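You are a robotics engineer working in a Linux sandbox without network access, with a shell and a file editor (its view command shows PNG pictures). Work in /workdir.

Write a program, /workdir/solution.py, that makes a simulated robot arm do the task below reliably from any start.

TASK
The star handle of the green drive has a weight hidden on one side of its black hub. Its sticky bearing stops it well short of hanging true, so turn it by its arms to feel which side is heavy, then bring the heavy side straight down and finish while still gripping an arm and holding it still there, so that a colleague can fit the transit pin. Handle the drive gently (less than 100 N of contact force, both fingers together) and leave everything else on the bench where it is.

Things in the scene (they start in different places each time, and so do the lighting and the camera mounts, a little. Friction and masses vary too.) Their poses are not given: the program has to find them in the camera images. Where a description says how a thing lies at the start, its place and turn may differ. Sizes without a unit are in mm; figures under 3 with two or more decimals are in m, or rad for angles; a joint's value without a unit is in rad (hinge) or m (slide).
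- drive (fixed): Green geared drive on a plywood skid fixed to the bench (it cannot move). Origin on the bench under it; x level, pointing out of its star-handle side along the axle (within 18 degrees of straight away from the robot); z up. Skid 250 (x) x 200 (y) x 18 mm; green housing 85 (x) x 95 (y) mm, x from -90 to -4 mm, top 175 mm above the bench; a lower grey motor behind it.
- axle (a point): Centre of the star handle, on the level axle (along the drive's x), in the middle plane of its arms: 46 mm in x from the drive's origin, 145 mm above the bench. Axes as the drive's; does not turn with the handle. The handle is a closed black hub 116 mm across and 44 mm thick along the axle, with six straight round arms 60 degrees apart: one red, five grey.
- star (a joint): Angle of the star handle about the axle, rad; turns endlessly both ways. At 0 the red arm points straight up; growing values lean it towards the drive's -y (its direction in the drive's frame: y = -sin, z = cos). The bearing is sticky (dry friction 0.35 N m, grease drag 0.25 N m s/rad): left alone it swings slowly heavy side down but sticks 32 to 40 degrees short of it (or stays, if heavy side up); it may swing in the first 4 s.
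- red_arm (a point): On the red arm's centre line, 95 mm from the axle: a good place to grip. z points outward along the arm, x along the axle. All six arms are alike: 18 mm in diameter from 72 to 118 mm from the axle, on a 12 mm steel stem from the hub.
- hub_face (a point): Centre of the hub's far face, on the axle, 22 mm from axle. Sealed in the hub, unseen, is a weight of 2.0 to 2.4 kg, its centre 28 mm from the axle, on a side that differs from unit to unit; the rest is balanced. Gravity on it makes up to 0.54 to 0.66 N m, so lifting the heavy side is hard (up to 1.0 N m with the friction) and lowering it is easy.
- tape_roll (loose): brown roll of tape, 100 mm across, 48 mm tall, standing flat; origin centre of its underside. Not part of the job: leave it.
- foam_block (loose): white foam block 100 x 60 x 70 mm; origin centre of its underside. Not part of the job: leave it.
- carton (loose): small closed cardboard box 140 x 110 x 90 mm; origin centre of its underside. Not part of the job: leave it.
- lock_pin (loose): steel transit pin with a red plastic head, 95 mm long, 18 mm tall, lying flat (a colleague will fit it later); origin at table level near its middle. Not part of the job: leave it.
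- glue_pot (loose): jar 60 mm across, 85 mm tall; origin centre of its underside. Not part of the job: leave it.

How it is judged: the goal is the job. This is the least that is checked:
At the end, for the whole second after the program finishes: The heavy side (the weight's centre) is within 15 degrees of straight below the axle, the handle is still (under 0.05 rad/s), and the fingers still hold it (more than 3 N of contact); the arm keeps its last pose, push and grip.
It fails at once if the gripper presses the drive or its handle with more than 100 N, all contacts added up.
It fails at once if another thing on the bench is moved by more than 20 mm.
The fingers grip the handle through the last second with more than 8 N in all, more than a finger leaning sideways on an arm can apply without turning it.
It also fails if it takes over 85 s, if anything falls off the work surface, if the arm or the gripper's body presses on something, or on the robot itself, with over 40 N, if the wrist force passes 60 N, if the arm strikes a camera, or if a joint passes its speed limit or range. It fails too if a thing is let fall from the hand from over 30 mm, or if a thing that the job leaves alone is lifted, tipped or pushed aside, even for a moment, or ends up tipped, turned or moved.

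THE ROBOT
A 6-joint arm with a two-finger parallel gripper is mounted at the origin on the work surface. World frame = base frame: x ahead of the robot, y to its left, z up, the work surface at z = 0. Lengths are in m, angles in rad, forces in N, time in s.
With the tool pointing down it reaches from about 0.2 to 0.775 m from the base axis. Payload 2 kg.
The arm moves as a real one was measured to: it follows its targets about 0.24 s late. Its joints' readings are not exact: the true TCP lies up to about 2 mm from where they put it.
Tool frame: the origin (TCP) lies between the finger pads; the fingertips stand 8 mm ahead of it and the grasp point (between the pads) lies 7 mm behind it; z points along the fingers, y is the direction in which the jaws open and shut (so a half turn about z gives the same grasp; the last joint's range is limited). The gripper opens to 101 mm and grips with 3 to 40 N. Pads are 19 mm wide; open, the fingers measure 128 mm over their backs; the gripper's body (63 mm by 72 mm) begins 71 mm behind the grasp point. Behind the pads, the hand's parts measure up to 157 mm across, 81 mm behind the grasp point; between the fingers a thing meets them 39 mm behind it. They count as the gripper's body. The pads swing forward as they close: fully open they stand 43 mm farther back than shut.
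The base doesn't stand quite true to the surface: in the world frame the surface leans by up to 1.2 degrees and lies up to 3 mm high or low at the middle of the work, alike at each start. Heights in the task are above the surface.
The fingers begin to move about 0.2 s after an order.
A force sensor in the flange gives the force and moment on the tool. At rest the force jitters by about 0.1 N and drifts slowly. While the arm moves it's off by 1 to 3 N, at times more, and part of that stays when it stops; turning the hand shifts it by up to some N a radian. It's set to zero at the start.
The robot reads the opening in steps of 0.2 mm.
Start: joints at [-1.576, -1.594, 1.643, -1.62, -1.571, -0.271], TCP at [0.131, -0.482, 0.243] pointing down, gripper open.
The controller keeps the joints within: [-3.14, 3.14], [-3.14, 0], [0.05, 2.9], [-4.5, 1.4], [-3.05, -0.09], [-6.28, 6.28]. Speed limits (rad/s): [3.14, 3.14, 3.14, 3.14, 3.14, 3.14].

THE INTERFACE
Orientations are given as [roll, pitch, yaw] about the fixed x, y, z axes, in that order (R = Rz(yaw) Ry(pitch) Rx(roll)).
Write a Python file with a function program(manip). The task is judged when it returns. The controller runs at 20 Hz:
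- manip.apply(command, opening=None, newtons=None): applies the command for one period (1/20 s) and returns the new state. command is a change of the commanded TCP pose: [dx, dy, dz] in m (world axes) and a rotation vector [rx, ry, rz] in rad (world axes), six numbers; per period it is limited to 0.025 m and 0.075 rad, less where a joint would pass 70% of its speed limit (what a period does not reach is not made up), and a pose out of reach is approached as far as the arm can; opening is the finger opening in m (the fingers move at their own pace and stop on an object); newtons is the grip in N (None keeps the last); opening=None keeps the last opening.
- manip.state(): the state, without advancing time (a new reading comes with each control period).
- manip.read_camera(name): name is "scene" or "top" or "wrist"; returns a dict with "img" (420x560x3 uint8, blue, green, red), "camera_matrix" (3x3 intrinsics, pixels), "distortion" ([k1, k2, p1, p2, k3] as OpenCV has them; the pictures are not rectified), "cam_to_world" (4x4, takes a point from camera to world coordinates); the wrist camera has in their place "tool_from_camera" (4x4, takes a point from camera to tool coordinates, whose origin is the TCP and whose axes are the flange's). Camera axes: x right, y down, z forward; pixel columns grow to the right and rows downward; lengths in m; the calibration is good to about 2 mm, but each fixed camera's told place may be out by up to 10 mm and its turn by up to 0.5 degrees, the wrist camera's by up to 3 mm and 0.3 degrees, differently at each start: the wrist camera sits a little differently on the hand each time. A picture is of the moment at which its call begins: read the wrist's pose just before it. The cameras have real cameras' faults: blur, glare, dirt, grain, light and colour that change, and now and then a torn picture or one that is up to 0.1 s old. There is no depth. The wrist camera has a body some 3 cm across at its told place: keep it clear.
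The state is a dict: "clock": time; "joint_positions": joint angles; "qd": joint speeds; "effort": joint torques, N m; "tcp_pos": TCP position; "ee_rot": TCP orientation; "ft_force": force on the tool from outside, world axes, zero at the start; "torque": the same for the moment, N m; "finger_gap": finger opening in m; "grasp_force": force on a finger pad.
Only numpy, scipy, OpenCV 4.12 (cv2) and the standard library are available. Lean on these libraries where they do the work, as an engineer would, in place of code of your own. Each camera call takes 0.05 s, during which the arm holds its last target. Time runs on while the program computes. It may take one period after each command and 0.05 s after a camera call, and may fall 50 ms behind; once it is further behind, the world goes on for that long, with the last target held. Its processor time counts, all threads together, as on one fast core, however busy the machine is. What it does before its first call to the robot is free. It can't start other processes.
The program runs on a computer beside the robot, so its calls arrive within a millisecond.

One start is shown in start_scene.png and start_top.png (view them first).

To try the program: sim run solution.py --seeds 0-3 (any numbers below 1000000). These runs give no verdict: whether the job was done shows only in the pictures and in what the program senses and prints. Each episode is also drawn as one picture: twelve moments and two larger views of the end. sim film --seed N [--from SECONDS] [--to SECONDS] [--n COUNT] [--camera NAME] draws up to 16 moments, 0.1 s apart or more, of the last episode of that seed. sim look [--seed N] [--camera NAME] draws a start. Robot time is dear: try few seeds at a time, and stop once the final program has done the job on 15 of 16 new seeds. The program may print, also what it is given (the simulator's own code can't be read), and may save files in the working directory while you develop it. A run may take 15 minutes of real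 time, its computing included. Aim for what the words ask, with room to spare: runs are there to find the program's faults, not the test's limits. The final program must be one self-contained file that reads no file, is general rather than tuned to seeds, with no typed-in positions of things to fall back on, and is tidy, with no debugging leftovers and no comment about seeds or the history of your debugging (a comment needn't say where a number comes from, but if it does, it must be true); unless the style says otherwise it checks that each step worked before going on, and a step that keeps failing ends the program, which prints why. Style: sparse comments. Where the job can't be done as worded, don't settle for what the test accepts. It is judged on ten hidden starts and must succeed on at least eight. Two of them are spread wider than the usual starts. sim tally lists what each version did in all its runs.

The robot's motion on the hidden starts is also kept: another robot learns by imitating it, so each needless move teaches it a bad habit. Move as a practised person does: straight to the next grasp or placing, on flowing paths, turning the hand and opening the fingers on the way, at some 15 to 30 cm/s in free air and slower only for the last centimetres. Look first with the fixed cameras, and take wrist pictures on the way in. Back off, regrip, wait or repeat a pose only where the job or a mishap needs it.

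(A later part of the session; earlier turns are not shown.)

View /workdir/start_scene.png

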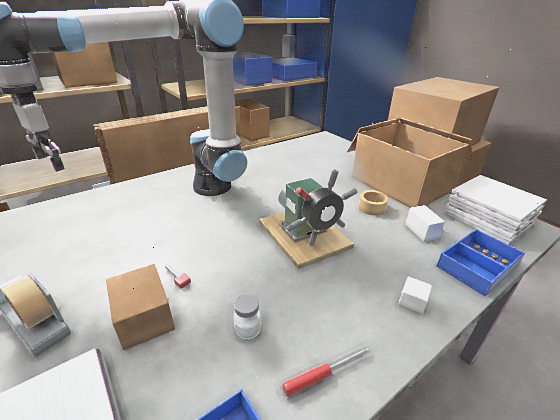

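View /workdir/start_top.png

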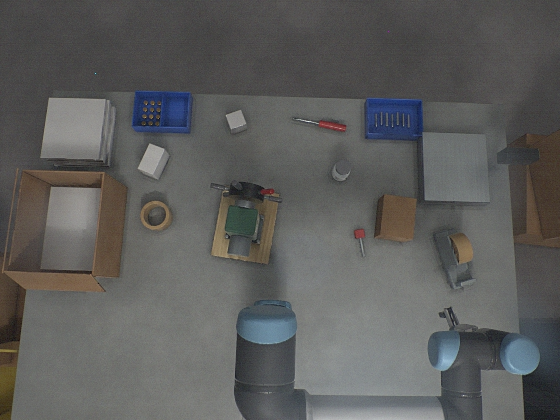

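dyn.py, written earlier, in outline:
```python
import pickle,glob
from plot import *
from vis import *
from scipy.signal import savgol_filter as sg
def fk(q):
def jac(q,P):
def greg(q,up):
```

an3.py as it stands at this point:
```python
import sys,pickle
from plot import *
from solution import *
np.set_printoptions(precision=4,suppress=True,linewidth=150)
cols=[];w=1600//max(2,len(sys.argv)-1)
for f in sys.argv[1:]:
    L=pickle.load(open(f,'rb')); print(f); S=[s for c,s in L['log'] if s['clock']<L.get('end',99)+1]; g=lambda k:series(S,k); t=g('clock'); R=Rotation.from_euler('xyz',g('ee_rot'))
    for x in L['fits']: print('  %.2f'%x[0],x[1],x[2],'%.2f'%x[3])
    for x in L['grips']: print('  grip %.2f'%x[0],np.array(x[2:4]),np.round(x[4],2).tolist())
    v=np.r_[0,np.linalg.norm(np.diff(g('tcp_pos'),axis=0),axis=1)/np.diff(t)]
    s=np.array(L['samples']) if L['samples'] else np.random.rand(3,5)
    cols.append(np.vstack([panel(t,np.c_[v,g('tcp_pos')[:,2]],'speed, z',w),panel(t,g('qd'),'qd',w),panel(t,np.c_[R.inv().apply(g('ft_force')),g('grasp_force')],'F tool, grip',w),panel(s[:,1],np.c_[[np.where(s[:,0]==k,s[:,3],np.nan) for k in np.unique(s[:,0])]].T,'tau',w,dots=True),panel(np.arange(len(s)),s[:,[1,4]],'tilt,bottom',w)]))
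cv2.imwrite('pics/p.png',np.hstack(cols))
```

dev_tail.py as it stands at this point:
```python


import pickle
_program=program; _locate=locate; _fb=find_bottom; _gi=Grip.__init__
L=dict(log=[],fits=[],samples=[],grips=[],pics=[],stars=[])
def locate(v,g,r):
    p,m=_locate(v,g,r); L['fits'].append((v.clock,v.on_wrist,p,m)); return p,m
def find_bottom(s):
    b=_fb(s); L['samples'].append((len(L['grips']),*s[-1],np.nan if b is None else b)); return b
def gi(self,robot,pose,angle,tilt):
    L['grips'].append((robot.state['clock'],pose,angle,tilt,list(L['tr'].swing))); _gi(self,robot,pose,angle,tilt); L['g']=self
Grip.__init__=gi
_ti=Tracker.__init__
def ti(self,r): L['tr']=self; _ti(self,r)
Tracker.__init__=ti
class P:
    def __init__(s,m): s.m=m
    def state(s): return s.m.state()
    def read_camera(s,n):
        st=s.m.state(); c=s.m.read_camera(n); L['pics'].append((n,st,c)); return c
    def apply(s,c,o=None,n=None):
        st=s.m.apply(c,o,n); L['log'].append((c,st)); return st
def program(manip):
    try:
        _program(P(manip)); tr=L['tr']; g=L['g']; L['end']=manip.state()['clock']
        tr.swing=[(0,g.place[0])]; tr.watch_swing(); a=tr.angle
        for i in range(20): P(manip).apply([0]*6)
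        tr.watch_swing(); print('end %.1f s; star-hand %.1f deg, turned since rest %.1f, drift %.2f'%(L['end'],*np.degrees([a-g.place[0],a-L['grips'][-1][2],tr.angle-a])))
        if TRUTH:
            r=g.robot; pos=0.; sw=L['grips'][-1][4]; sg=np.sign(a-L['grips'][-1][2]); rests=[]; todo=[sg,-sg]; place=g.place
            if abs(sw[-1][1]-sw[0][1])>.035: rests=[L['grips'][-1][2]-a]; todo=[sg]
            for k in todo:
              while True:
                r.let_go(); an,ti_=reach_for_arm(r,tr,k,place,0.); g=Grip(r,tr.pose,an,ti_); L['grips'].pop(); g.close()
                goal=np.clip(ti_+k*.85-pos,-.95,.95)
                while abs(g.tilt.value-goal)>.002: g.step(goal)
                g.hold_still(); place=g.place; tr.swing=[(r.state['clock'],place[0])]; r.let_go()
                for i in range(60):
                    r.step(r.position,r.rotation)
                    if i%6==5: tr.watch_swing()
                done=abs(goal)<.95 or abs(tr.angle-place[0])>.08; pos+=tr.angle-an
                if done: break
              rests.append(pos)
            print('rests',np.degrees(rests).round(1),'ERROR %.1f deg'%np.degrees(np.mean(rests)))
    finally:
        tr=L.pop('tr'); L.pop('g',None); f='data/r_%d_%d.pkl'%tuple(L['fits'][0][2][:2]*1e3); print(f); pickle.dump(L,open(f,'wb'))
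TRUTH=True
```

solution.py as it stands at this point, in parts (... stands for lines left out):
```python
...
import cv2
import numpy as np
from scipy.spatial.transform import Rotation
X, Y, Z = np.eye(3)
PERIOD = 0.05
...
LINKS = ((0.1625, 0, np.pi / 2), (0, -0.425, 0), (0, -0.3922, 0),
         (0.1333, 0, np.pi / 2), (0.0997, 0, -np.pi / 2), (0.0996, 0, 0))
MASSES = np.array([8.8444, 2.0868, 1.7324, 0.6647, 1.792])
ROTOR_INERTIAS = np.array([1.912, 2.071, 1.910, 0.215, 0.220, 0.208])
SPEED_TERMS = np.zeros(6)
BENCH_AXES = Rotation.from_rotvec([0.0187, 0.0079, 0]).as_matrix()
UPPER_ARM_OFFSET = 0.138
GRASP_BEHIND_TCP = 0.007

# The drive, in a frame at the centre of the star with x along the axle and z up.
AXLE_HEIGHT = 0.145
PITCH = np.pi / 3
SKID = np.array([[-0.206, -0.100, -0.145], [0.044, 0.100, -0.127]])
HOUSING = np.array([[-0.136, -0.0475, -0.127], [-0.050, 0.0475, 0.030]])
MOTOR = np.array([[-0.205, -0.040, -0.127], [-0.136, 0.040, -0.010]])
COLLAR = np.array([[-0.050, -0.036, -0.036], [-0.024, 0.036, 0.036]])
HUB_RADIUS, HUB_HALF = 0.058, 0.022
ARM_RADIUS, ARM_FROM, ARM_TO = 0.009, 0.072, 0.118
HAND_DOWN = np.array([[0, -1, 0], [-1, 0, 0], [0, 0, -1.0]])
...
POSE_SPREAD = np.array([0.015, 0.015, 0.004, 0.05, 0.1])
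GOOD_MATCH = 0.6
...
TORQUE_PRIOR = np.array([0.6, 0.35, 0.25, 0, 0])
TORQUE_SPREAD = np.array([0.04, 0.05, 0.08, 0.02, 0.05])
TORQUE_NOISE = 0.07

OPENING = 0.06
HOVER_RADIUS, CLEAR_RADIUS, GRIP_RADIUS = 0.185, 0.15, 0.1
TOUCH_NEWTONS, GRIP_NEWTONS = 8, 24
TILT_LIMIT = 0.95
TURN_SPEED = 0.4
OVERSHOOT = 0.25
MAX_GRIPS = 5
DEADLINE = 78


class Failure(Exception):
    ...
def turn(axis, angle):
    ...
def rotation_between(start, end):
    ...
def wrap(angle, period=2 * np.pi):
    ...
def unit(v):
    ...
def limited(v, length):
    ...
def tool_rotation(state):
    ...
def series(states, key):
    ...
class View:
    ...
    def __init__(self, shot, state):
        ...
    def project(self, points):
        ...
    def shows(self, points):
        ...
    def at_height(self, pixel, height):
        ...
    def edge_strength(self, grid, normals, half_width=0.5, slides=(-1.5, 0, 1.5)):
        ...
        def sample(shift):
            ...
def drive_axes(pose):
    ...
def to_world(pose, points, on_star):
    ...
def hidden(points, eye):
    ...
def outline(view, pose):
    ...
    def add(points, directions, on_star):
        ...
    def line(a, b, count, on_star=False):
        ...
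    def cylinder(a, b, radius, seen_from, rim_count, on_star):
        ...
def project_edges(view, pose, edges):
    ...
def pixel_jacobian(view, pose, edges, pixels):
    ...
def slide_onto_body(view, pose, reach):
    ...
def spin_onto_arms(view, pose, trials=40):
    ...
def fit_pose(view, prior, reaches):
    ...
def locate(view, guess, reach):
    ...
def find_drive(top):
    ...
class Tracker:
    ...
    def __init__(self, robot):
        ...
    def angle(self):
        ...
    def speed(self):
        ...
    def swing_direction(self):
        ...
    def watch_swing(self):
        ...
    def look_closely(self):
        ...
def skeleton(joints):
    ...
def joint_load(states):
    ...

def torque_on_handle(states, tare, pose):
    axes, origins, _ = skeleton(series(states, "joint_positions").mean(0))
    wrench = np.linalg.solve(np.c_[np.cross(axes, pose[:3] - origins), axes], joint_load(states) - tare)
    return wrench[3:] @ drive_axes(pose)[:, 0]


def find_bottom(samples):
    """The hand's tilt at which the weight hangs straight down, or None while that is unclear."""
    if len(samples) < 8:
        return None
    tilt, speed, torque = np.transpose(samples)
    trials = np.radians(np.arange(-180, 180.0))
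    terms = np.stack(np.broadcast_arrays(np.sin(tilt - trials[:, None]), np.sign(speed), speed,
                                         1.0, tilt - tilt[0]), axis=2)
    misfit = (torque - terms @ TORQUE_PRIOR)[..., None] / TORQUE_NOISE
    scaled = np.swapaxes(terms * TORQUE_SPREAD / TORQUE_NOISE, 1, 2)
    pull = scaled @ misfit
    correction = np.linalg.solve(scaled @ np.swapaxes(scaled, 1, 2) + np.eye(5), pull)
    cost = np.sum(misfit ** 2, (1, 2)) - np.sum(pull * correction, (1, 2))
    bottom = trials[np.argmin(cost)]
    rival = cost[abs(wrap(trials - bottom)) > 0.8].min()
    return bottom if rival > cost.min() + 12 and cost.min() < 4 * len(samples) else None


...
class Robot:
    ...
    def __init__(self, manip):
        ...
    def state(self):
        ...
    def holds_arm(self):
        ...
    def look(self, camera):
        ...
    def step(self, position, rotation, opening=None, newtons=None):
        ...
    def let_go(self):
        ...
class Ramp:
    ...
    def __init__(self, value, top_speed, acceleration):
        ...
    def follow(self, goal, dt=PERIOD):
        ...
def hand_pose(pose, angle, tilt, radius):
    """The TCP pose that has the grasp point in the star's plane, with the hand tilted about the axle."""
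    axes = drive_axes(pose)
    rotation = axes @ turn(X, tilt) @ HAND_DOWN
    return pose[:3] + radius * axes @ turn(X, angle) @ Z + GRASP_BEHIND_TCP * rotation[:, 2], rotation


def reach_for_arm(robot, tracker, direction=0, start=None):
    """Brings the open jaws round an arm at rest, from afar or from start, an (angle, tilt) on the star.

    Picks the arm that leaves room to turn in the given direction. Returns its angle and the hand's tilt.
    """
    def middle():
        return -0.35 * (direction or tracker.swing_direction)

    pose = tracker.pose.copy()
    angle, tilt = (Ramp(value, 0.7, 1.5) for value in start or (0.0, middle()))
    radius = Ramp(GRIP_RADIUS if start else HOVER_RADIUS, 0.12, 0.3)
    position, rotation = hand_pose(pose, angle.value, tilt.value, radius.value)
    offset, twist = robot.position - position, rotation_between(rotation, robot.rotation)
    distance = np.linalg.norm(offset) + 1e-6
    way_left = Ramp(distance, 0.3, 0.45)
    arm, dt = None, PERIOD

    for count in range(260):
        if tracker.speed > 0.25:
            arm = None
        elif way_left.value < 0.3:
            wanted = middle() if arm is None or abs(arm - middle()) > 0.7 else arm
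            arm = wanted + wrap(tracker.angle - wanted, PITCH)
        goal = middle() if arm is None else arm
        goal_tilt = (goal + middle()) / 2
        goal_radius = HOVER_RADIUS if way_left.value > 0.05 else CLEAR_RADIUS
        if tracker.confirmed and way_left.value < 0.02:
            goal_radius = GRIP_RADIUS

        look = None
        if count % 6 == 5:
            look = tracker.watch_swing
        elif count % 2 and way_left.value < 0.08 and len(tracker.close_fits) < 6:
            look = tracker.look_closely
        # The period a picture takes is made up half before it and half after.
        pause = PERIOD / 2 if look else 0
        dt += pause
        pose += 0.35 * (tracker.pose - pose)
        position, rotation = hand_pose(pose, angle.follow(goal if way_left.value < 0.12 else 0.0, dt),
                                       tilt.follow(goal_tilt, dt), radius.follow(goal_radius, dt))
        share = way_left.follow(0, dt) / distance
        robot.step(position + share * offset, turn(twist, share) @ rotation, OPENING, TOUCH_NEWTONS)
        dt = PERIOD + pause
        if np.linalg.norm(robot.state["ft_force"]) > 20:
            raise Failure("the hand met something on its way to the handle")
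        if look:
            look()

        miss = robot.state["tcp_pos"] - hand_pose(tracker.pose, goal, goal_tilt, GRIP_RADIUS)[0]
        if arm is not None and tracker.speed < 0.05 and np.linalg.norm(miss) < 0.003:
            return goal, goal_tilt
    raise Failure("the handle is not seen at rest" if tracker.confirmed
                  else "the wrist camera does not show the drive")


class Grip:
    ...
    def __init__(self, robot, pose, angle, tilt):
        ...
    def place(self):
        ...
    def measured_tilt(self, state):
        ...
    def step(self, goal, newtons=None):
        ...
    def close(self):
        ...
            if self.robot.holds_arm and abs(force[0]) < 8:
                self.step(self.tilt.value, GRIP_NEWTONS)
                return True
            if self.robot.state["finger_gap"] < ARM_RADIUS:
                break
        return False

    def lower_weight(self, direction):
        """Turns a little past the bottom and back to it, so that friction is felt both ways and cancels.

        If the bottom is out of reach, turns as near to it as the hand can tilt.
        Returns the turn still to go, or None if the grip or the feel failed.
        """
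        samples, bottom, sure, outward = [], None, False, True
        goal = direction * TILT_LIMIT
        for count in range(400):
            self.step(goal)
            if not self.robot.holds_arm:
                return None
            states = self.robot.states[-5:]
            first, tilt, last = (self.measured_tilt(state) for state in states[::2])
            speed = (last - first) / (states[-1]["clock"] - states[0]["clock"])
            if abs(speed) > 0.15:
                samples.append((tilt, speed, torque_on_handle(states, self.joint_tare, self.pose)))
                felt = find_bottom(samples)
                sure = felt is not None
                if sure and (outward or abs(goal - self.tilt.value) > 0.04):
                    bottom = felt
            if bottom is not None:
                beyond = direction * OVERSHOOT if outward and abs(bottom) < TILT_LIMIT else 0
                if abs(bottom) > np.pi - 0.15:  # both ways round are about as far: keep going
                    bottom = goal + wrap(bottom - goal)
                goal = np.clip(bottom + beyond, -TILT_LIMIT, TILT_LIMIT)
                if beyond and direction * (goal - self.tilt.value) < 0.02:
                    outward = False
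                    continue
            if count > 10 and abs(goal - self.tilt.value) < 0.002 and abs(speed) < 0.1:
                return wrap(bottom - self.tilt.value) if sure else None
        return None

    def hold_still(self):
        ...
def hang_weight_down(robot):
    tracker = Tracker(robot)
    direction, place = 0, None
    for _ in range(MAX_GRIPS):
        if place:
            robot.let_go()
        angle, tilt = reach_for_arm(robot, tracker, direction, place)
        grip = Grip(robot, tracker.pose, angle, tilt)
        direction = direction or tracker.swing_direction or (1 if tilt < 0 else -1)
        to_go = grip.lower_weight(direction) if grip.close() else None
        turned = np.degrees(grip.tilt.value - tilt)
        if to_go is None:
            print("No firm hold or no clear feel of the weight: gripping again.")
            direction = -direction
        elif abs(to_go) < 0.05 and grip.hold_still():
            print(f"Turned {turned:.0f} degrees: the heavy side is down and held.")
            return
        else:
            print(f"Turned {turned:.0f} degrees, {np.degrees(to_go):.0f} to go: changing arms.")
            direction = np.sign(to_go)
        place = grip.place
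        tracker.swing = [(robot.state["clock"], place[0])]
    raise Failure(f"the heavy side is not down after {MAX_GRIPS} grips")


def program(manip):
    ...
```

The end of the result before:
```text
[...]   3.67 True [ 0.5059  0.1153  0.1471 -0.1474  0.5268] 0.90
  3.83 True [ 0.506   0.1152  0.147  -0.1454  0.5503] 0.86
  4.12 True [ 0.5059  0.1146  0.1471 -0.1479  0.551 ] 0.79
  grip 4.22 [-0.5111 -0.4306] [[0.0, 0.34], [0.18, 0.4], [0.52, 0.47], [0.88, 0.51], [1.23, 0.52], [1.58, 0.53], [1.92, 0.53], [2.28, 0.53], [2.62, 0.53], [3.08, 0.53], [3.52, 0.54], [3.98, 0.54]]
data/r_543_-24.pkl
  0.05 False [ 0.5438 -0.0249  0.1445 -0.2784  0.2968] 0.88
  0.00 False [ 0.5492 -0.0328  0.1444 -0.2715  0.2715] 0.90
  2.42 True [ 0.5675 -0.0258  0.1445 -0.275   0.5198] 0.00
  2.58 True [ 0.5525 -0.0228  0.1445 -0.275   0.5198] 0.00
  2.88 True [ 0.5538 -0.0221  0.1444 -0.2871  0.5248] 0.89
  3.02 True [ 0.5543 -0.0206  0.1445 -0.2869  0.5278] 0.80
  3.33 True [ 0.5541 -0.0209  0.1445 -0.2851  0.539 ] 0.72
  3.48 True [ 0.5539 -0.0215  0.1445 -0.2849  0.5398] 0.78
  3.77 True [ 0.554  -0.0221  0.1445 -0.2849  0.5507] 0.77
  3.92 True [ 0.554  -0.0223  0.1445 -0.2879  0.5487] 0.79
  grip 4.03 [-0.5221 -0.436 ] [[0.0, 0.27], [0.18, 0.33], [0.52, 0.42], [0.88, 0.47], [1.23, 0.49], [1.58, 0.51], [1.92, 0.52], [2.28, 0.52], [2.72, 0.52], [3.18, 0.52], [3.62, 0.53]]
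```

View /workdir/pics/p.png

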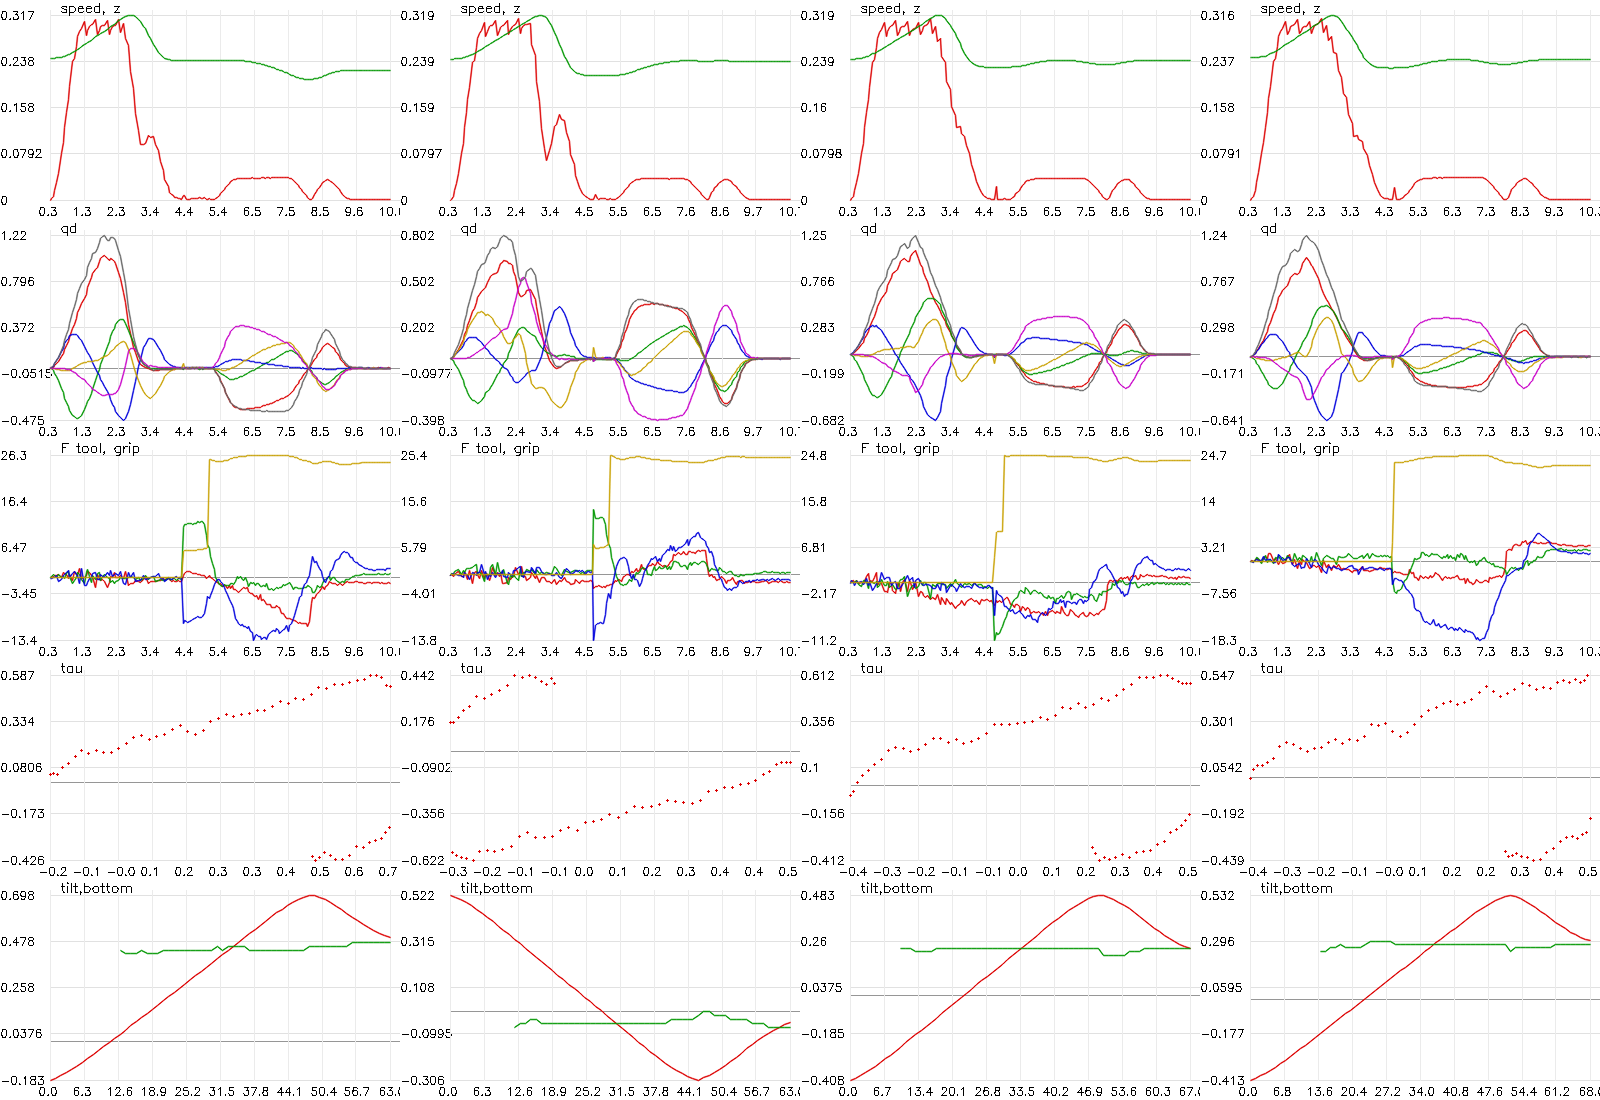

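```bash
cd /workdir; cat > ik.py <<'E'
from dyn import fk,jac
from solution import *
np.set_printoptions(precision=2,suppress=True,linewidth=170)
def ik(p,R,q):
    for _ in range(40):
        Rs,ps=fk(q); P=ps[6]+.2253*Rs[6][:,2]; e=np.r_[p-P,rotation_between(Rs[6]@turn(Z,-np.pi/2),R)]
        if np.linalg.norm(e)<1e-5: return q
        q=q+limited(np.linalg.solve(jac(q,P),e),.3)
for x in (.38,.5,.56,.62):
  for y in (-.24,0,.17,.24):
    for yaw in (-.42,.42):
        pose=np.array([x,y,.145,yaw,0]); out=[]
        for sg in (-1,1):
            q=np.array([0,-1.5,1.5,-1.57,-1.57,1.57]); last=None
            for t in sg*np.arange(0,.951,.05):
                q2=ik(*hand_pose(pose,t,t,.1),q)
                if q2 is None or q2[2]<.6: break
                last=(round(float(t),2),q2,round(float(abs(q2-q).max()/.05),1)); q=q2
            out+=last or [None]
        print(x,y,yaw,*out)
E
python3 ik.py; mkdir -p looks; for s in $(seq 100 123); do f=$(sim look --seed $s --camera top | awk '{print $2}'); cp $f looks/top_$s.png; done
cat > tl.py <<'E'
from solution import *
import pickle,glob
np.set_printoptions(precision=3,suppress=True)
d=pickle.load(open(sorted(glob.glob('data/g_*'))[1],'rb'))[0]; ims=[]
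for f in sorted(glob.glob('looks/top*')):
    im=cv2.imread(f); print(f,im.shape,find_drive(View(dict(d['top'],img=im),d['s']))); ims.append(im[110:330,160:420])
cv2.imwrite('pics/m.png',np.vstack([np.hstack(ims[i:i+6]) for i in range(0,24,6)]))
E
python3 tl.py
```

View /workdir/pics/m.png

```text
0.38 -0.24 -0.42 -0.95 [-0.13 -1.44  1.85 -1.59 -2.45  2.03] 1.2 0.95 [-1.38 -1.22  1.48 -0.96 -1.09  0.39] 0.7
0.38 -0.24 0.42 -0.95 [-0.29 -2.03  2.61 -2.87 -2.22  0.61] 2.1 0.95 [-0.99 -0.79  0.79 -0.61 -1.44  0.09] 1.1
0.38 0 -0.42 -0.95 [ 0.31 -1.24  1.51 -1.1  -2.21  2.55] 0.9 0.95 [-1.25 -1.72  2.05 -1.08 -0.99  0.49] 0.9
0.38 0 0.42 -0.95 [ 0.55 -1.77  2.21 -1.84 -2.49  1.79] 1.3 0.95 [-0.76 -1.2   1.45 -0.89 -1.25  0.23] 0.8
0.38 0.17 -0.42 -0.95 [ 0.55 -0.98  1.1  -0.85 -2.04  2.75] 1.0 0.95 [-1.03 -2.09  2.31 -1.09 -0.84  0.69] 1.6
0.38 0.17 0.42 -0.95 [ 0.85 -1.42  1.78 -1.43 -2.39  2.22] 1.2 0.95 [-0.52 -1.37  1.68 -1.02 -1.06  0.39] 0.7
0.38 0.24 -0.42 -0.95 [ 0.63 -0.83  0.85 -0.72 -1.97  2.8 ] 1.1 0.95 [-0.85 -2.21  2.39 -1.19 -0.73  0.9 ] 2.0
0.38 0.24 0.42 -0.95 [ 0.93 -1.27  1.58 -1.3  -2.35  2.32] 1.1 0.95 [-0.4  -1.41  1.74 -1.09 -0.97  0.49] 0.9
0.5 -0.24 -0.42 -0.95 [-0.11 -1.17  1.49 -1.48 -2.44  2.07] 1.1 0.95 [-1.19 -1.09  1.31 -0.99 -0.95  0.54] 0.8
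0.5 -0.24 0.42 -0.95 [-0.19 -1.65  2.35 -2.92 -2.29  0.71] 1.9 0.65 [-0.84 -0.81  0.65 -0.77 -1.38  0.25] 1.7
0.5 0 -0.42 -0.95 [ 0.26 -0.99  1.14 -1.01 -2.24  2.5 ] 1.0 0.95 [-1.   -1.53  1.9  -1.27 -0.82  0.73] 1.2
0.5 0 0.42 -0.95 [ 0.41 -1.54  2.05 -2.09 -2.5   1.56] 1.0 0.95 [-0.64 -0.94  1.06 -0.78 -1.16  0.3 ] 0.9
0.5 0.17 -0.42 -0.95 [ 0.47 -0.69  0.61 -0.67 -2.09  2.68] 1.4 0.95 [-0.73 -1.77  2.17 -1.55 -0.68  1.07] 1.5
0.5 0.17 0.42 -0.95 [ 0.69 -1.28  1.64 -1.59 -2.45  2.01] 1.1 0.95 [-0.43 -1.1   1.32 -0.96 -0.99  0.46] 0.8
0.5 0.24 -0.42 -0.7 [ 0.49 -0.8   0.67 -0.85 -1.96  2.6 ] 1.6 0.95 [-0.57 -1.82  2.26 -1.79 -0.63  1.31] 1.4
0.5 0.24 0.42 -0.95 [ 0.78 -1.14  1.43 -1.42 -2.42  2.13] 1.1 0.95 [-0.32 -1.13  1.38 -1.04 -0.92  0.55] 0.9
0.56 -0.24 -0.42 -0.95 [-0.1  -1.03  1.27 -1.39 -2.44  2.08] 1.0 0.95 [-1.11 -1.01  1.19 -1.   -0.89  0.61] 0.9
0.56 -0.24 0.42 -0.95 [-0.16 -1.51  2.2  -2.9  -2.3   0.74] 1.8 0.5 [-0.76 -0.81  0.6  -0.87 -1.38  0.34] 1.9
0.56 0 -0.42 -0.95 [ 0.24 -0.84  0.89 -0.93 -2.26  2.48] 1.1 0.95 [-0.9  -1.42  1.8  -1.35 -0.76  0.84] 1.2
0.56 0 0.42 -0.95 [ 0.37 -1.42  1.94 -2.16 -2.5   1.48] 1.0 0.95 [-0.6  -0.78  0.79 -0.69 -1.12  0.34] 1.1
0.56 0.17 -0.42 -0.7 [ 0.38 -0.78  0.63 -0.88 -2.02  2.49] 1.5 0.95 [-0.63 -1.62  2.08 -1.72 -0.64  1.21] 1.3
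0.56 0.17 0.42 -0.95 [ 0.63 -1.19  1.54 -1.65 -2.47  1.92] 1.0 0.95 [-0.39 -0.95  1.09 -0.9  -0.97  0.49] 0.9
0.56 0.24 -0.42 -0.55 [ 0.41 -0.8   0.6  -0.95 -1.91  2.48] 1.8 0.95 [-0.49 -1.65  2.16 -1.96 -0.61  1.45] 1.1
0.56 0.24 0.42 -0.95 [ 0.72 -1.06  1.33 -1.46 -2.44  2.04] 1.0 0.95 [-0.3  -0.99  1.16 -0.98 -0.9   0.57] 0.9
0.62 -0.24 -0.42 -0.95 [-0.09 -0.87  1.01 -1.28 -2.43  2.09] 1.0 0.95 [-1.04 -0.92  1.05 -1.   -0.84  0.69] 1.0
0.62 -0.24 0.42 -0.95 [-0.14 -1.38  2.05 -2.86 -2.32  0.76] 1.7 0.3 [-0.67 -0.87  0.67 -1.08 -1.42  0.46] 1.9
0.62 0 -0.42 -0.85 [ 0.19 -0.73  0.65 -0.91 -2.22  2.37] 1.2 0.95 [-0.81 -1.31  1.68 -1.43 -0.71  0.95] 1.2
0.62 0 0.42 -0.95 [ 0.33 -1.3   1.8  -2.2  -2.49  1.42] 1.0 0.75 [-0.52 -0.77  0.64 -0.78 -1.14  0.49] 1.3
0.62 0.17 -0.42 -0.45 [ 0.27 -0.86  0.68 -1.1  -1.89  2.3 ] 1.6 0.95 [-0.56 -1.47  1.95 -1.84 -0.62  1.33] 1.1
0.62 0.17 0.42 -0.95 [ 0.58 -1.09  1.42 -1.68 -2.48  1.83] 0.9 0.95 [-0.36 -0.78  0.81 -0.8  -0.94  0.52] 1.1
0.62 0.24 -0.42 -0.35 [ 0.32 -0.85  0.64 -1.12 -1.81  2.33] 1.9 0.95 [-0.43 -1.49  2.03 -2.08 -0.61  1.55] 1.0
0.62 0.24 0.42 -0.95 [ 0.66 -0.97  1.2  -1.49 -2.46  1.96] 1.0 0.95 [-0.27 -0.83  0.89 -0.89 -0.88  0.6 ] 1.0
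looks/top_100.png (420, 560, 3) [ 0.507  0.021  0.145 -0.277  0.403]
looks/top_101.png (420, 560, 3) [ 0.548  0.054  0.146  0.02  -0.517]
looks/top_102.png (420, 560, 3) [ 0.558  0.124  0.147 -0.128  0.158]
looks/top_103.png (420, 560, 3) [ 0.512 -0.11   0.143  0.201 -0.427]
looks/top_104.png (420, 560, 3) [ 0.57  -0.005  0.145 -0.263 -0.194]
looks/top_105.png (420, 560, 3) [ 0.543  0.098  0.147 -0.063  0.015]
looks/top_106.png (420, 560, 3) [ 0.605 -0.027  0.144 -0.089 -0.378]
looks/top_107.png (420, 560, 3) [ 0.56   0.046  0.146 -0.058 -0.479]
looks/top_108.png (420, 560, 3) [ 0.589 -0.042  0.144 -0.166  0.501]
looks/top_109.png (420, 560, 3) [ 0.6    0.012  0.145 -0.15   0.422]
looks/top_110.png (420, 560, 3) [ 0.518  0.061  0.146 -0.021  0.444]
looks/top_111.png (420, 560, 3) [ 0.518 -0.162  0.142  0.082  0.451]
looks/top_112.png (420, 560, 3) [ 0.473  0.02   0.145 -0.327 -0.427]
looks/top_113.png (420, 560, 3) [ 0.554  0.009  0.145 -0.021  0.259]
looks/top_114.png (420, 560, 3) [ 0.557 -0.125  0.143  0.074 -0.433]
looks/top_115.png (420, 560, 3) [ 0.517 -0.066  0.144  0.188  0.272]
looks/top_116.png (420, 560, 3) [ 0.506  0.145  0.148  0.27  -0.006]
looks/top_117.png (420, 560, 3) [ 0.598 -0.143  0.142 -0.084  0.199]
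looks/top_118.png (420, 560, 3) [ 0.575  0.024  0.145 -0.158 -0.403]
looks/top_119.png (420, 560, 3) [ 0.625  0.041  0.146 -0.189  0.07 ]
looks/top_120.png (420, 560, 3) [ 0.599 -0.05   0.144  0.08   0.104]
looks/top_121.png (420, 560, 3) [ 0.541 -0.113  0.143  0.059 -0.123]
looks/top_122.png (420, 560, 3) [0.527 0.017 0.145 0.01  0.453]
looks/top_123.png (420, 560, 3) [ 0.577 -0.05   0.144 -0.215 -0.307]
```

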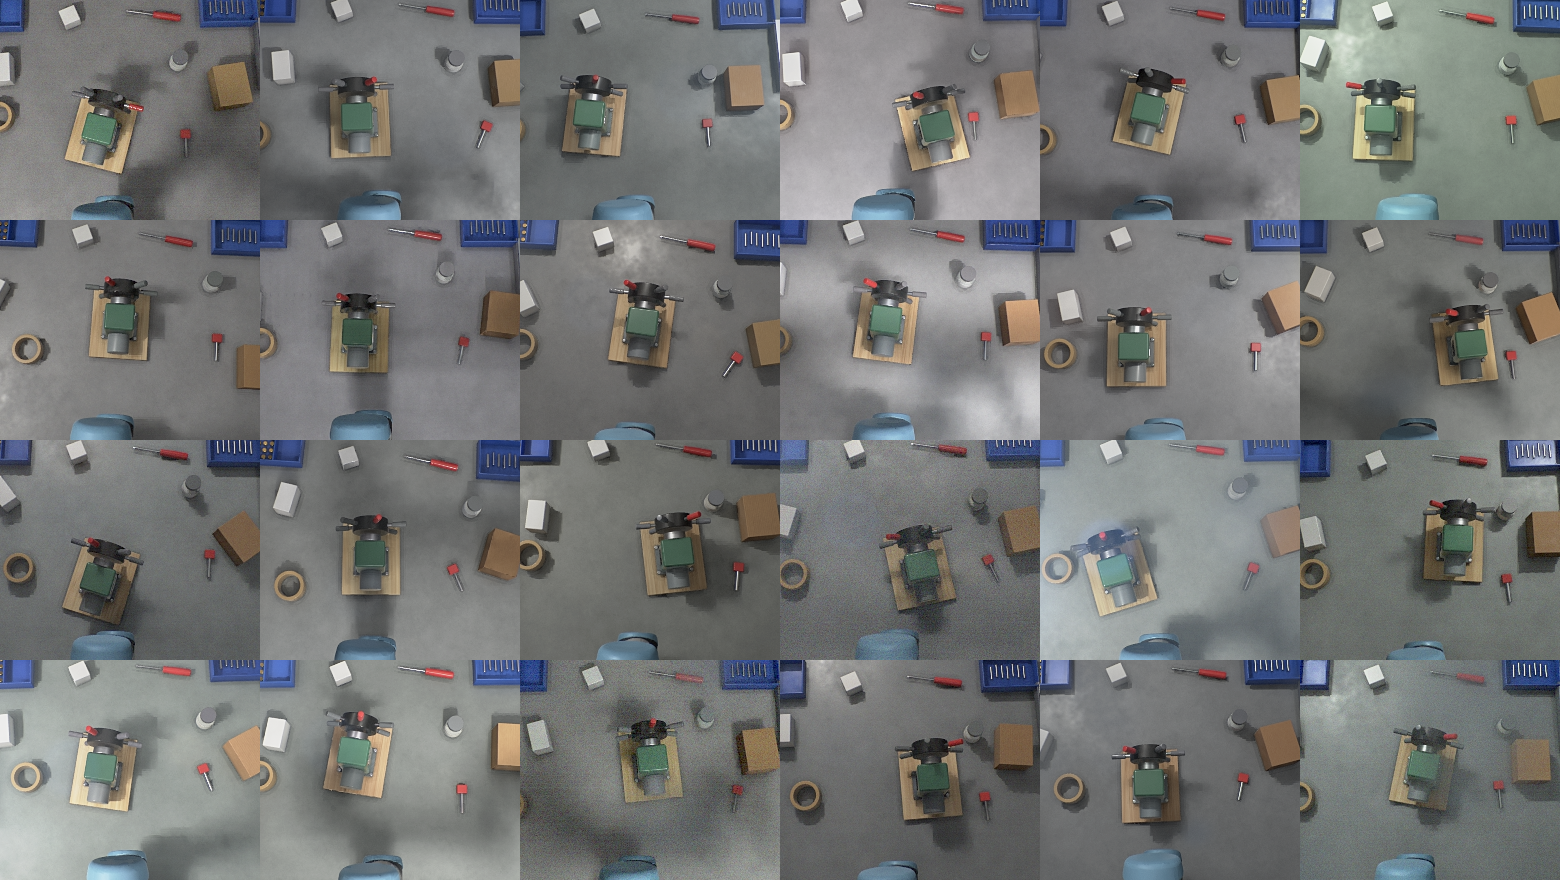

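```bash
cd /workdir; cat > ik2.py <<'E'
exec(open('ik.py').read().split("for x in")[0])
def seg(p,a,b): return np.linalg.norm(p-a-np.clip((p-a)@(b-a)/((b-a)@(b-a)),0,1)*(b-a))
for x in (.42,.5,.58):
  for y in (-.2,0,.2):
    for yaw in (-.4,0,.4):
        pose=np.array([x,y,.145,yaw,0]); out=[]
        for t in (-.95,-.8,-.65,-.5,-.3,0,.5,.95):
            p,R=hand_pose(pose,t,t,.1); q=ik(p,R,np.array([0,-1.5,1.5,-1.57,-1.57,1.57]))
            if q is None: out.append(-1); continue
            Rs,ps=fk(q); n=Rs[3][:,2]; c=p+R@[.0994,0,-.166]
            out.append(int(1e3*min(seg(c,ps[2],ps[3]),seg(c,ps[3]-.02*n,ps[4]))))
        print(x,y,yaw,out)
E
python3 ik2.py; sim film --seed 4 --from 7.2 --to 7.8 --n 2 --camera scene
```

```text
0.42 -0.2 -0.4 [66, 85, 107, 131, 164, 207, 242, 250]
0.42 -0.2 0 [105, 124, 146, 170, 200, 230, 249, 253]
0.42 -0.2 0.4 [176, 191, 208, 223, 237, 248, 253, 254]
0.42 0 -0.4 [89, 97, 106, 120, 144, 185, 233, 248]
0.42 0 0 [66, 83, 104, 128, 162, 208, 243, 251]
0.42 0 0.4 [91, 113, 137, 164, 197, 231, 250, 253]
0.42 0.2 -0.4 [95, 110, 123, 134, 144, 167, 210, 239]
0.42 0.2 0 [88, 98, 108, 121, 143, 182, 228, 246]
0.42 0.2 0.4 [66, 83, 103, 126, 159, 204, 241, 250]
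0.5 -0.2 -0.4 [66, 84, 105, 128, 160, 201, 238, 248]
0.5 -0.2 0 [105, 122, 142, 164, 193, 225, 247, 252]
0.5 -0.2 0.4 [173, 185, 200, 215, 230, 244, 252, 254]
0.5 0 -0.4 [85, 94, 105, 120, 144, 183, 227, 245]
0.5 0 0 [66, 85, 106, 129, 162, 204, 240, 250]
0.5 0 0.4 [103, 122, 143, 166, 196, 228, 248, 252]
0.5 0.2 -0.4 [77, 98, 116, 130, 144, 168, 206, 231]
0.5 0.2 0 [82, 92, 104, 120, 145, 183, 226, 243]
0.5 0.2 0.4 [67, 86, 108, 131, 163, 205, 239, 249]
0.58 -0.2 -0.4 [66, 84, 104, 126, 156, 197, 234, 246]
0.58 -0.2 0 [105, 120, 139, 160, 188, 220, 245, 251]
0.58 -0.2 0.4 [172, 182, 195, 209, 225, 241, 251, -1]
0.58 0 -0.4 [80, 92, 104, 120, 144, 181, 223, 240]
0.58 0 0 [67, 87, 107, 130, 161, 202, 237, 248]
0.58 0 0.4 [113, 128, 147, 168, 195, 225, 247, 252]
0.58 0.2 -0.4 [-1, -1, 105, 125, 143, 168, 204, 223]
0.58 0.2 0 [77, 88, 102, 120, 146, 184, 224, 241]
0.58 0.2 0.4 [72, 92, 113, 135, 166, 206, 239, 249]
picture: /workdir/pics/part_0_4.png
```

```bash
cd /workdir; python3 - <<'E'
s=open('solution.py').read()
def rep(a,b):
    global s
    assert s.count(a)==1,a
    s=s.replace(a,b)
rep("TILT_LIMIT = 0.95\n","TILT_RANGE = (-0.68, 0.95)  # the wrist camera nears the forearm at one end, the bench at the other\n")
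rep("GRASP_BEHIND_TCP = 0.007\n","TOOL_LENGTH = 0.225\nGRASP_BEHIND_TCP = 0.007\nMAX_STRETCH = 0.775\n")
rep('''def reach_for_arm(''','''def tilt_limits(pose):
    """How far the hand may tilt each way at this drive without straightening the elbow."""
    shoulder_height, _, _, sideways, wrist_length, flange_length = (link[0] for link in LINKS)
    allowed = []
    for tilt in np.linspace(*TILT_RANGE, 33):
        position, rotation = hand_pose(pose, tilt, tilt, GRIP_RADIUS)
        wrist = position - (TOOL_LENGTH + flange_length) * rotation[:, 2]
        shoulder_axis = turn(Z, np.arctan2(wrist[1], wrist[0]) - np.arcsin(sideways / np.hypot(*wrist[:2]))) @ Y
        forearm_end = wrist - wrist_length * unit(np.cross(rotation[:, 2], shoulder_axis)) - sideways * shoulder_axis
        if np.linalg.norm(forearm_end - shoulder_height * Z) < MAX_STRETCH:
            allowed.append(tilt)
    if not allowed:
        raise Failure("the drive is out of reach")
    return allowed[0], allowed[-1]


def reach_for_arm(''')
rep("def reach_for_arm(robot, tracker, direction","def reach_for_arm(robot, tracker, limits, direction")
rep("= reach_for_arm(robot, tracker, direction","= reach_for_arm(robot, tracker, limits, direction")
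rep("return -0.35 * (direction","return np.mean(limits) / 2 - 0.35 * (direction")
rep("start or (0.0, middle()))","start or (max(middle(), 0), middle()))")
rep("        if tracker.speed < 0.15 and way_left.value < 0.3:\n","        if tracker.speed < 0.15 and count > 18:\n")
rep("goal_tilt = (goal + middle()) / 2","goal_tilt = np.clip((goal + middle()) / 2, limits[0] + 0.15, limits[1] - 0.25)")
rep('''        position, rotation = hand_pose(pose, angle.follow(goal if way_left.value < 0.12 else 0.0, dt),
                                       tilt.follow(goal_tilt, dt), radius.follow(goal_radius, dt))
''','''        position, rotation = hand_pose(pose, angle.follow(goal_angle, dt), tilt.follow(goal_tilt, dt),
                                       radius.follow(goal_radius, dt))
''')
rep("        goal_radius = HOVER_RADIUS if","        goal_angle = goal if way_left.value < 0.12 else max(goal, 0)  # far arms are reached over the top\n        goal_radius = HOVER_RADIUS if")
rep("and len(tracker.close_fits) < 6:","and (len(tracker.close_fits) < 5 or not tracker.confirmed):")
rep("def lower_weight(self, direction):","def lower_weight(self, direction, limits):")
a=s.index("        goal = direction * TILT_LIMIT"); b=s.index("        for count in range(400)")
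s=s[:a]+"        goal, centre = limits[int(direction > 0)], np.mean(limits)\n"+s[b:]
rep("                bottom = find_bottom(samples)\n","                bottom = find_bottom(samples, centre)\n")
rep("def find_bottom(samples):","def find_bottom(samples, centre):")
rep('''"""The hand's tilt at which the weight hangs straight down, or None while that is unclear."""''','''"""The hand's tilt, within half a turn of centre, that has the weight straight down; None if unclear."""''')
rep("trials = np.radians(np.arange(-180, 180.0))","trials = centre + np.radians(np.arange(-180, 180.0))")
rep("abs(bottom) < np.pi - 0.15:","abs(bottom - centre) < np.pi - 0.07:")
rep("outward and abs(bottom) < TILT_LIMIT:","outward and limits[0] < bottom < limits[1]:")
s=s.replace("-TILT_LIMIT, TILT_LIMIT","*limits")
rep("    tracker = Tracker(robot)\n","    tracker = Tracker(robot)\n    limits = tilt_limits(tracker.pose)\n")
rep("(1 if tilt < 0 else -1)","(1 if tilt < np.mean(limits) else -1)")
rep("grip.lower_weight(direction)","grip.lower_weight(direction, limits)")
open('solution.py','w').write(s)
d=open('dev_tail.py').read()
d=d.replace("def find_bottom(s):\n    b=_fb(s)","def find_bottom(s,c):\n    b=_fb(s,c)").replace("TRUTH=True","TRUTH=False")
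open('dev_tail.py','w').write(d)
E
grep -n TILT_LIMIT solution.py; python3 -c "
from solution import *
for p in ([.5,0,0],[.56,.17,-.42],[.62,.24,-.42],[.56,-.24,.42],[.62,-.24,.42]): print(p,np.round(tilt_limits(np.array([p[0],p[1],.145,p[2],0])),2))"
mv data/r_* old; cat solution.py dev_tail.py > dev.py; sim run dev.py --seeds 102,116,118,117; python3 an3.py data/r_*
```

View /workdir/pics/p.png

```text
[0.5, 0, 0] [-0.68  0.95]
[0.56, 0.17, -0.42] [-0.68  0.95]
[0.62, 0.24, -0.42] [-0.32  0.95]
[0.56, -0.24, 0.42] [-0.68  0.44]
[0.62, -0.24, 0.42] [-0.68  0.29]
seed 102: ran (18.81 s, 0.11 s of it while the program computed)
  peaks (forces smoothed over 0.04 s; joint_speed as a share of its limit): {'wrist_N': 12.49, 'joint_speed': 0.28}
  printed:
    Turned 47 degrees, 132 to go: changing arms.
    Turned 36 degrees: the heavy side is down and held.
    end 16.4 s; star-hand 1.3 deg, turned since rest 37.2, drift -0.06
    data/r_564_131.pkl
seed 116: ran (19.78 s, 0.08 s of it while the program computed)
  peaks (forces smoothed over 0.04 s; joint_speed as a share of its limit): {'wrist_N': 14.77, 'joint_speed': 0.29}
  printed:
    Turned 52 degrees, 101 to go: changing arms.
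    Turned 38 degrees: the heavy side is down and held.
    end 17.4 s; star-hand 1.2 deg, turned since rest 39.6, drift -0.08
    data/r_479_159.pkl
seed 118: ran (11.92 s, 0.12 s of it while the program computed)
  peaks (forces smoothed over 0.04 s; joint_speed as a share of its limit): {'wrist_N': 16.26, 'joint_speed': 0.22}
  printed:
    Turned -32 degrees: the heavy side is down and held.
    end 9.5 s; star-hand -1.0 deg, turned since rest -33.4, drift 0.29
    data/r_551_56.pkl
seed 117: ran (11.67 s, 0.12 s of it while the program computed)
  peaks (forces smoothed over 0.04 s; joint_speed as a share of its limit): {'wrist_N': 14.25, 'joint_speed': 0.24}
  printed:
    Turned -32 degrees: the heavy side is down and held.
    end 9.3 s; star-hand -1.1 deg, turned since rest -33.4, drift 0.17
    data/r_600_-118.pkl
seed 102 drawn, picture: /workdir/pics/film_24_102.png
seed 116 drawn, picture: /workdir/pics/film_24_116.png
seed 117 drawn, picture: /workdir/pics/film_24_117.png
seed 118 drawn, picture: /workdir/pics/film_24_118.png
4 run
data/r_479_159.pkl
  0.05 False [0.4799 0.1592 0.148  0.2662 0.0129] 0.84
  0.00 False [0.4847 0.1469 0.1479 0.2746 0.0103] 0.97
  2.78 True [0.4876 0.1497 0.1478 0.2749 0.005 ] 0.80
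  2.93 True [0.4913 0.1516 0.1478 0.2731 0.0095] 0.71
  3.23 True [0.488  0.1503 0.1477 0.2743 0.0139] 0.88
  3.38 True [0.488  0.1495 0.1477 0.2713 0.0083] 0.87
  3.68 True [0.4881 0.1484 0.1477 0.2652 0.0101] 0.78
  grip 4.18 [0.0077 0.0376] [[0.0, 0.01], [0.18, 0.01], [0.53, 0.01], [0.88, 0.01], [1.23, 0.01], [1.58, 0.01], [1.93, 0.01], [2.28, 0.01], [2.63, 0.01], [3.08, 0.01], [3.53, 0.01], [3.93, 0.01]]
  grip 11.38 [-0.0653 -0.1739] [[8.38, 0.92], [8.93, 1.2], [9.28, 1.5], [9.63, 1.72], [9.98, 1.88], [10.33, 1.97], [10.68, 2.0], [11.03, 2.03], [11.38, 2.04]]
data/r_551_56.pkl
  0.05 False [ 0.5511  0.0562  0.1461 -0.1679 -0.4094] 0.94
  0.00 False [ 0.5485  0.042   0.1459 -0.1845 -0.3988] 0.79
  2.82 True [ 0.5577  0.0569  0.1459 -0.1876 -0.4694] 0.92
  2.97 True [ 0.557   0.0582  0.1461 -0.1782 -0.4653] 0.85
  3.27 True [ 0.5562  0.0581  0.146  -0.1784 -0.4576] 0.84
  3.42 True [ 0.5559  0.0582  0.1461 -0.1776 -0.4579] 0.86
  3.72 True [ 0.5555  0.0571  0.146  -0.1788 -0.4683] 0.88
  grip 3.97 [0.578  0.4977] [[0.0, -0.4], [0.22, -0.42], [0.57, -0.45], [0.92, -0.46], [1.27, -0.46], [1.62, -0.47], [1.97, -0.47], [2.32, -0.47], [2.67, -0.47], [3.12, -0.47], [3.57, -0.47], [3.97, -0.47]]
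data/r_564_131.pkl
  0.05 False [ 0.5647  0.1314  0.1474 -0.1205  0.1817] 0.93
  0.00 False [ 0.5417  0.1281  0.1476 -0.116   0.1882] 0.92
  2.81 True [ 0.5545  0.1237  0.1474 -0.109   0.1892] 0.76
  2.96 True [ 0.555   0.1232  0.1473 -0.1185  0.1969] 0.70
  3.26 True [ 0.5618  0.1329  0.1473 -0.1226  0.215 ] 0.82
  3.41 True [ 0.5549  0.1236  0.1472 -0.1194  0.194 ] 0.86
  3.71 True [ 0.5548  0.1235  0.1472 -0.1203  0.1976] 0.83
  grip 4.21 [0.1913 0.1294] [[0.0, 0.19], [0.21, 0.19], [0.56, 0.19], [0.91, 0.19], [1.26, 0.19], [1.61, 0.19], [1.96, 0.19], [2.31, 0.19], [2.66, 0.19], [3.11, 0.19], [3.56, 0.19], [3.96, 0.19]]
  grip 11.11 [-0.4159 -0.3492] [[7.76, 1.01], [8.31, 1.23], [8.66, 1.59], [9.01, 2.01], [9.36, 2.34], [9.71, 2.55], [10.06, 2.65], [10.41, 2.7], [10.76, 2.73], [11.11, 2.73]]
data/r_600_-118.pkl
  0.05 False [ 0.6007 -0.1188  0.1428 -0.0917  0.1486] 0.97
  0.00 False [ 0.5965 -0.1265  0.1428 -0.0818  0.1815] 0.90
  2.23 True [ 0.6083 -0.1237  0.1427 -0.0732 -0.6147] 0.77
  2.52 True [ 0.6088 -0.1243  0.1427 -0.079  -0.6245] 0.79
  2.67 True [ 0.6081 -0.1237  0.1426 -0.0833 -0.6109] 0.72
  2.98 True [ 0.6064 -0.1265  0.1425 -0.0825 -0.6144] 0.78
  3.12 True [ 0.6063 -0.1261  0.1425 -0.0836 -0.6157] 0.76
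  grip 3.62 [0.4369 0.4272] [[0.0, 0.18], [0.22, -0.05], [0.57, -0.31], [0.92, -0.47], [1.27, -0.54], [1.62, -0.59], [1.98, -0.6], [2.38, -0.61], [2.82, -0.61], [3.28, -0.61], [3.62, -0.61]]
```

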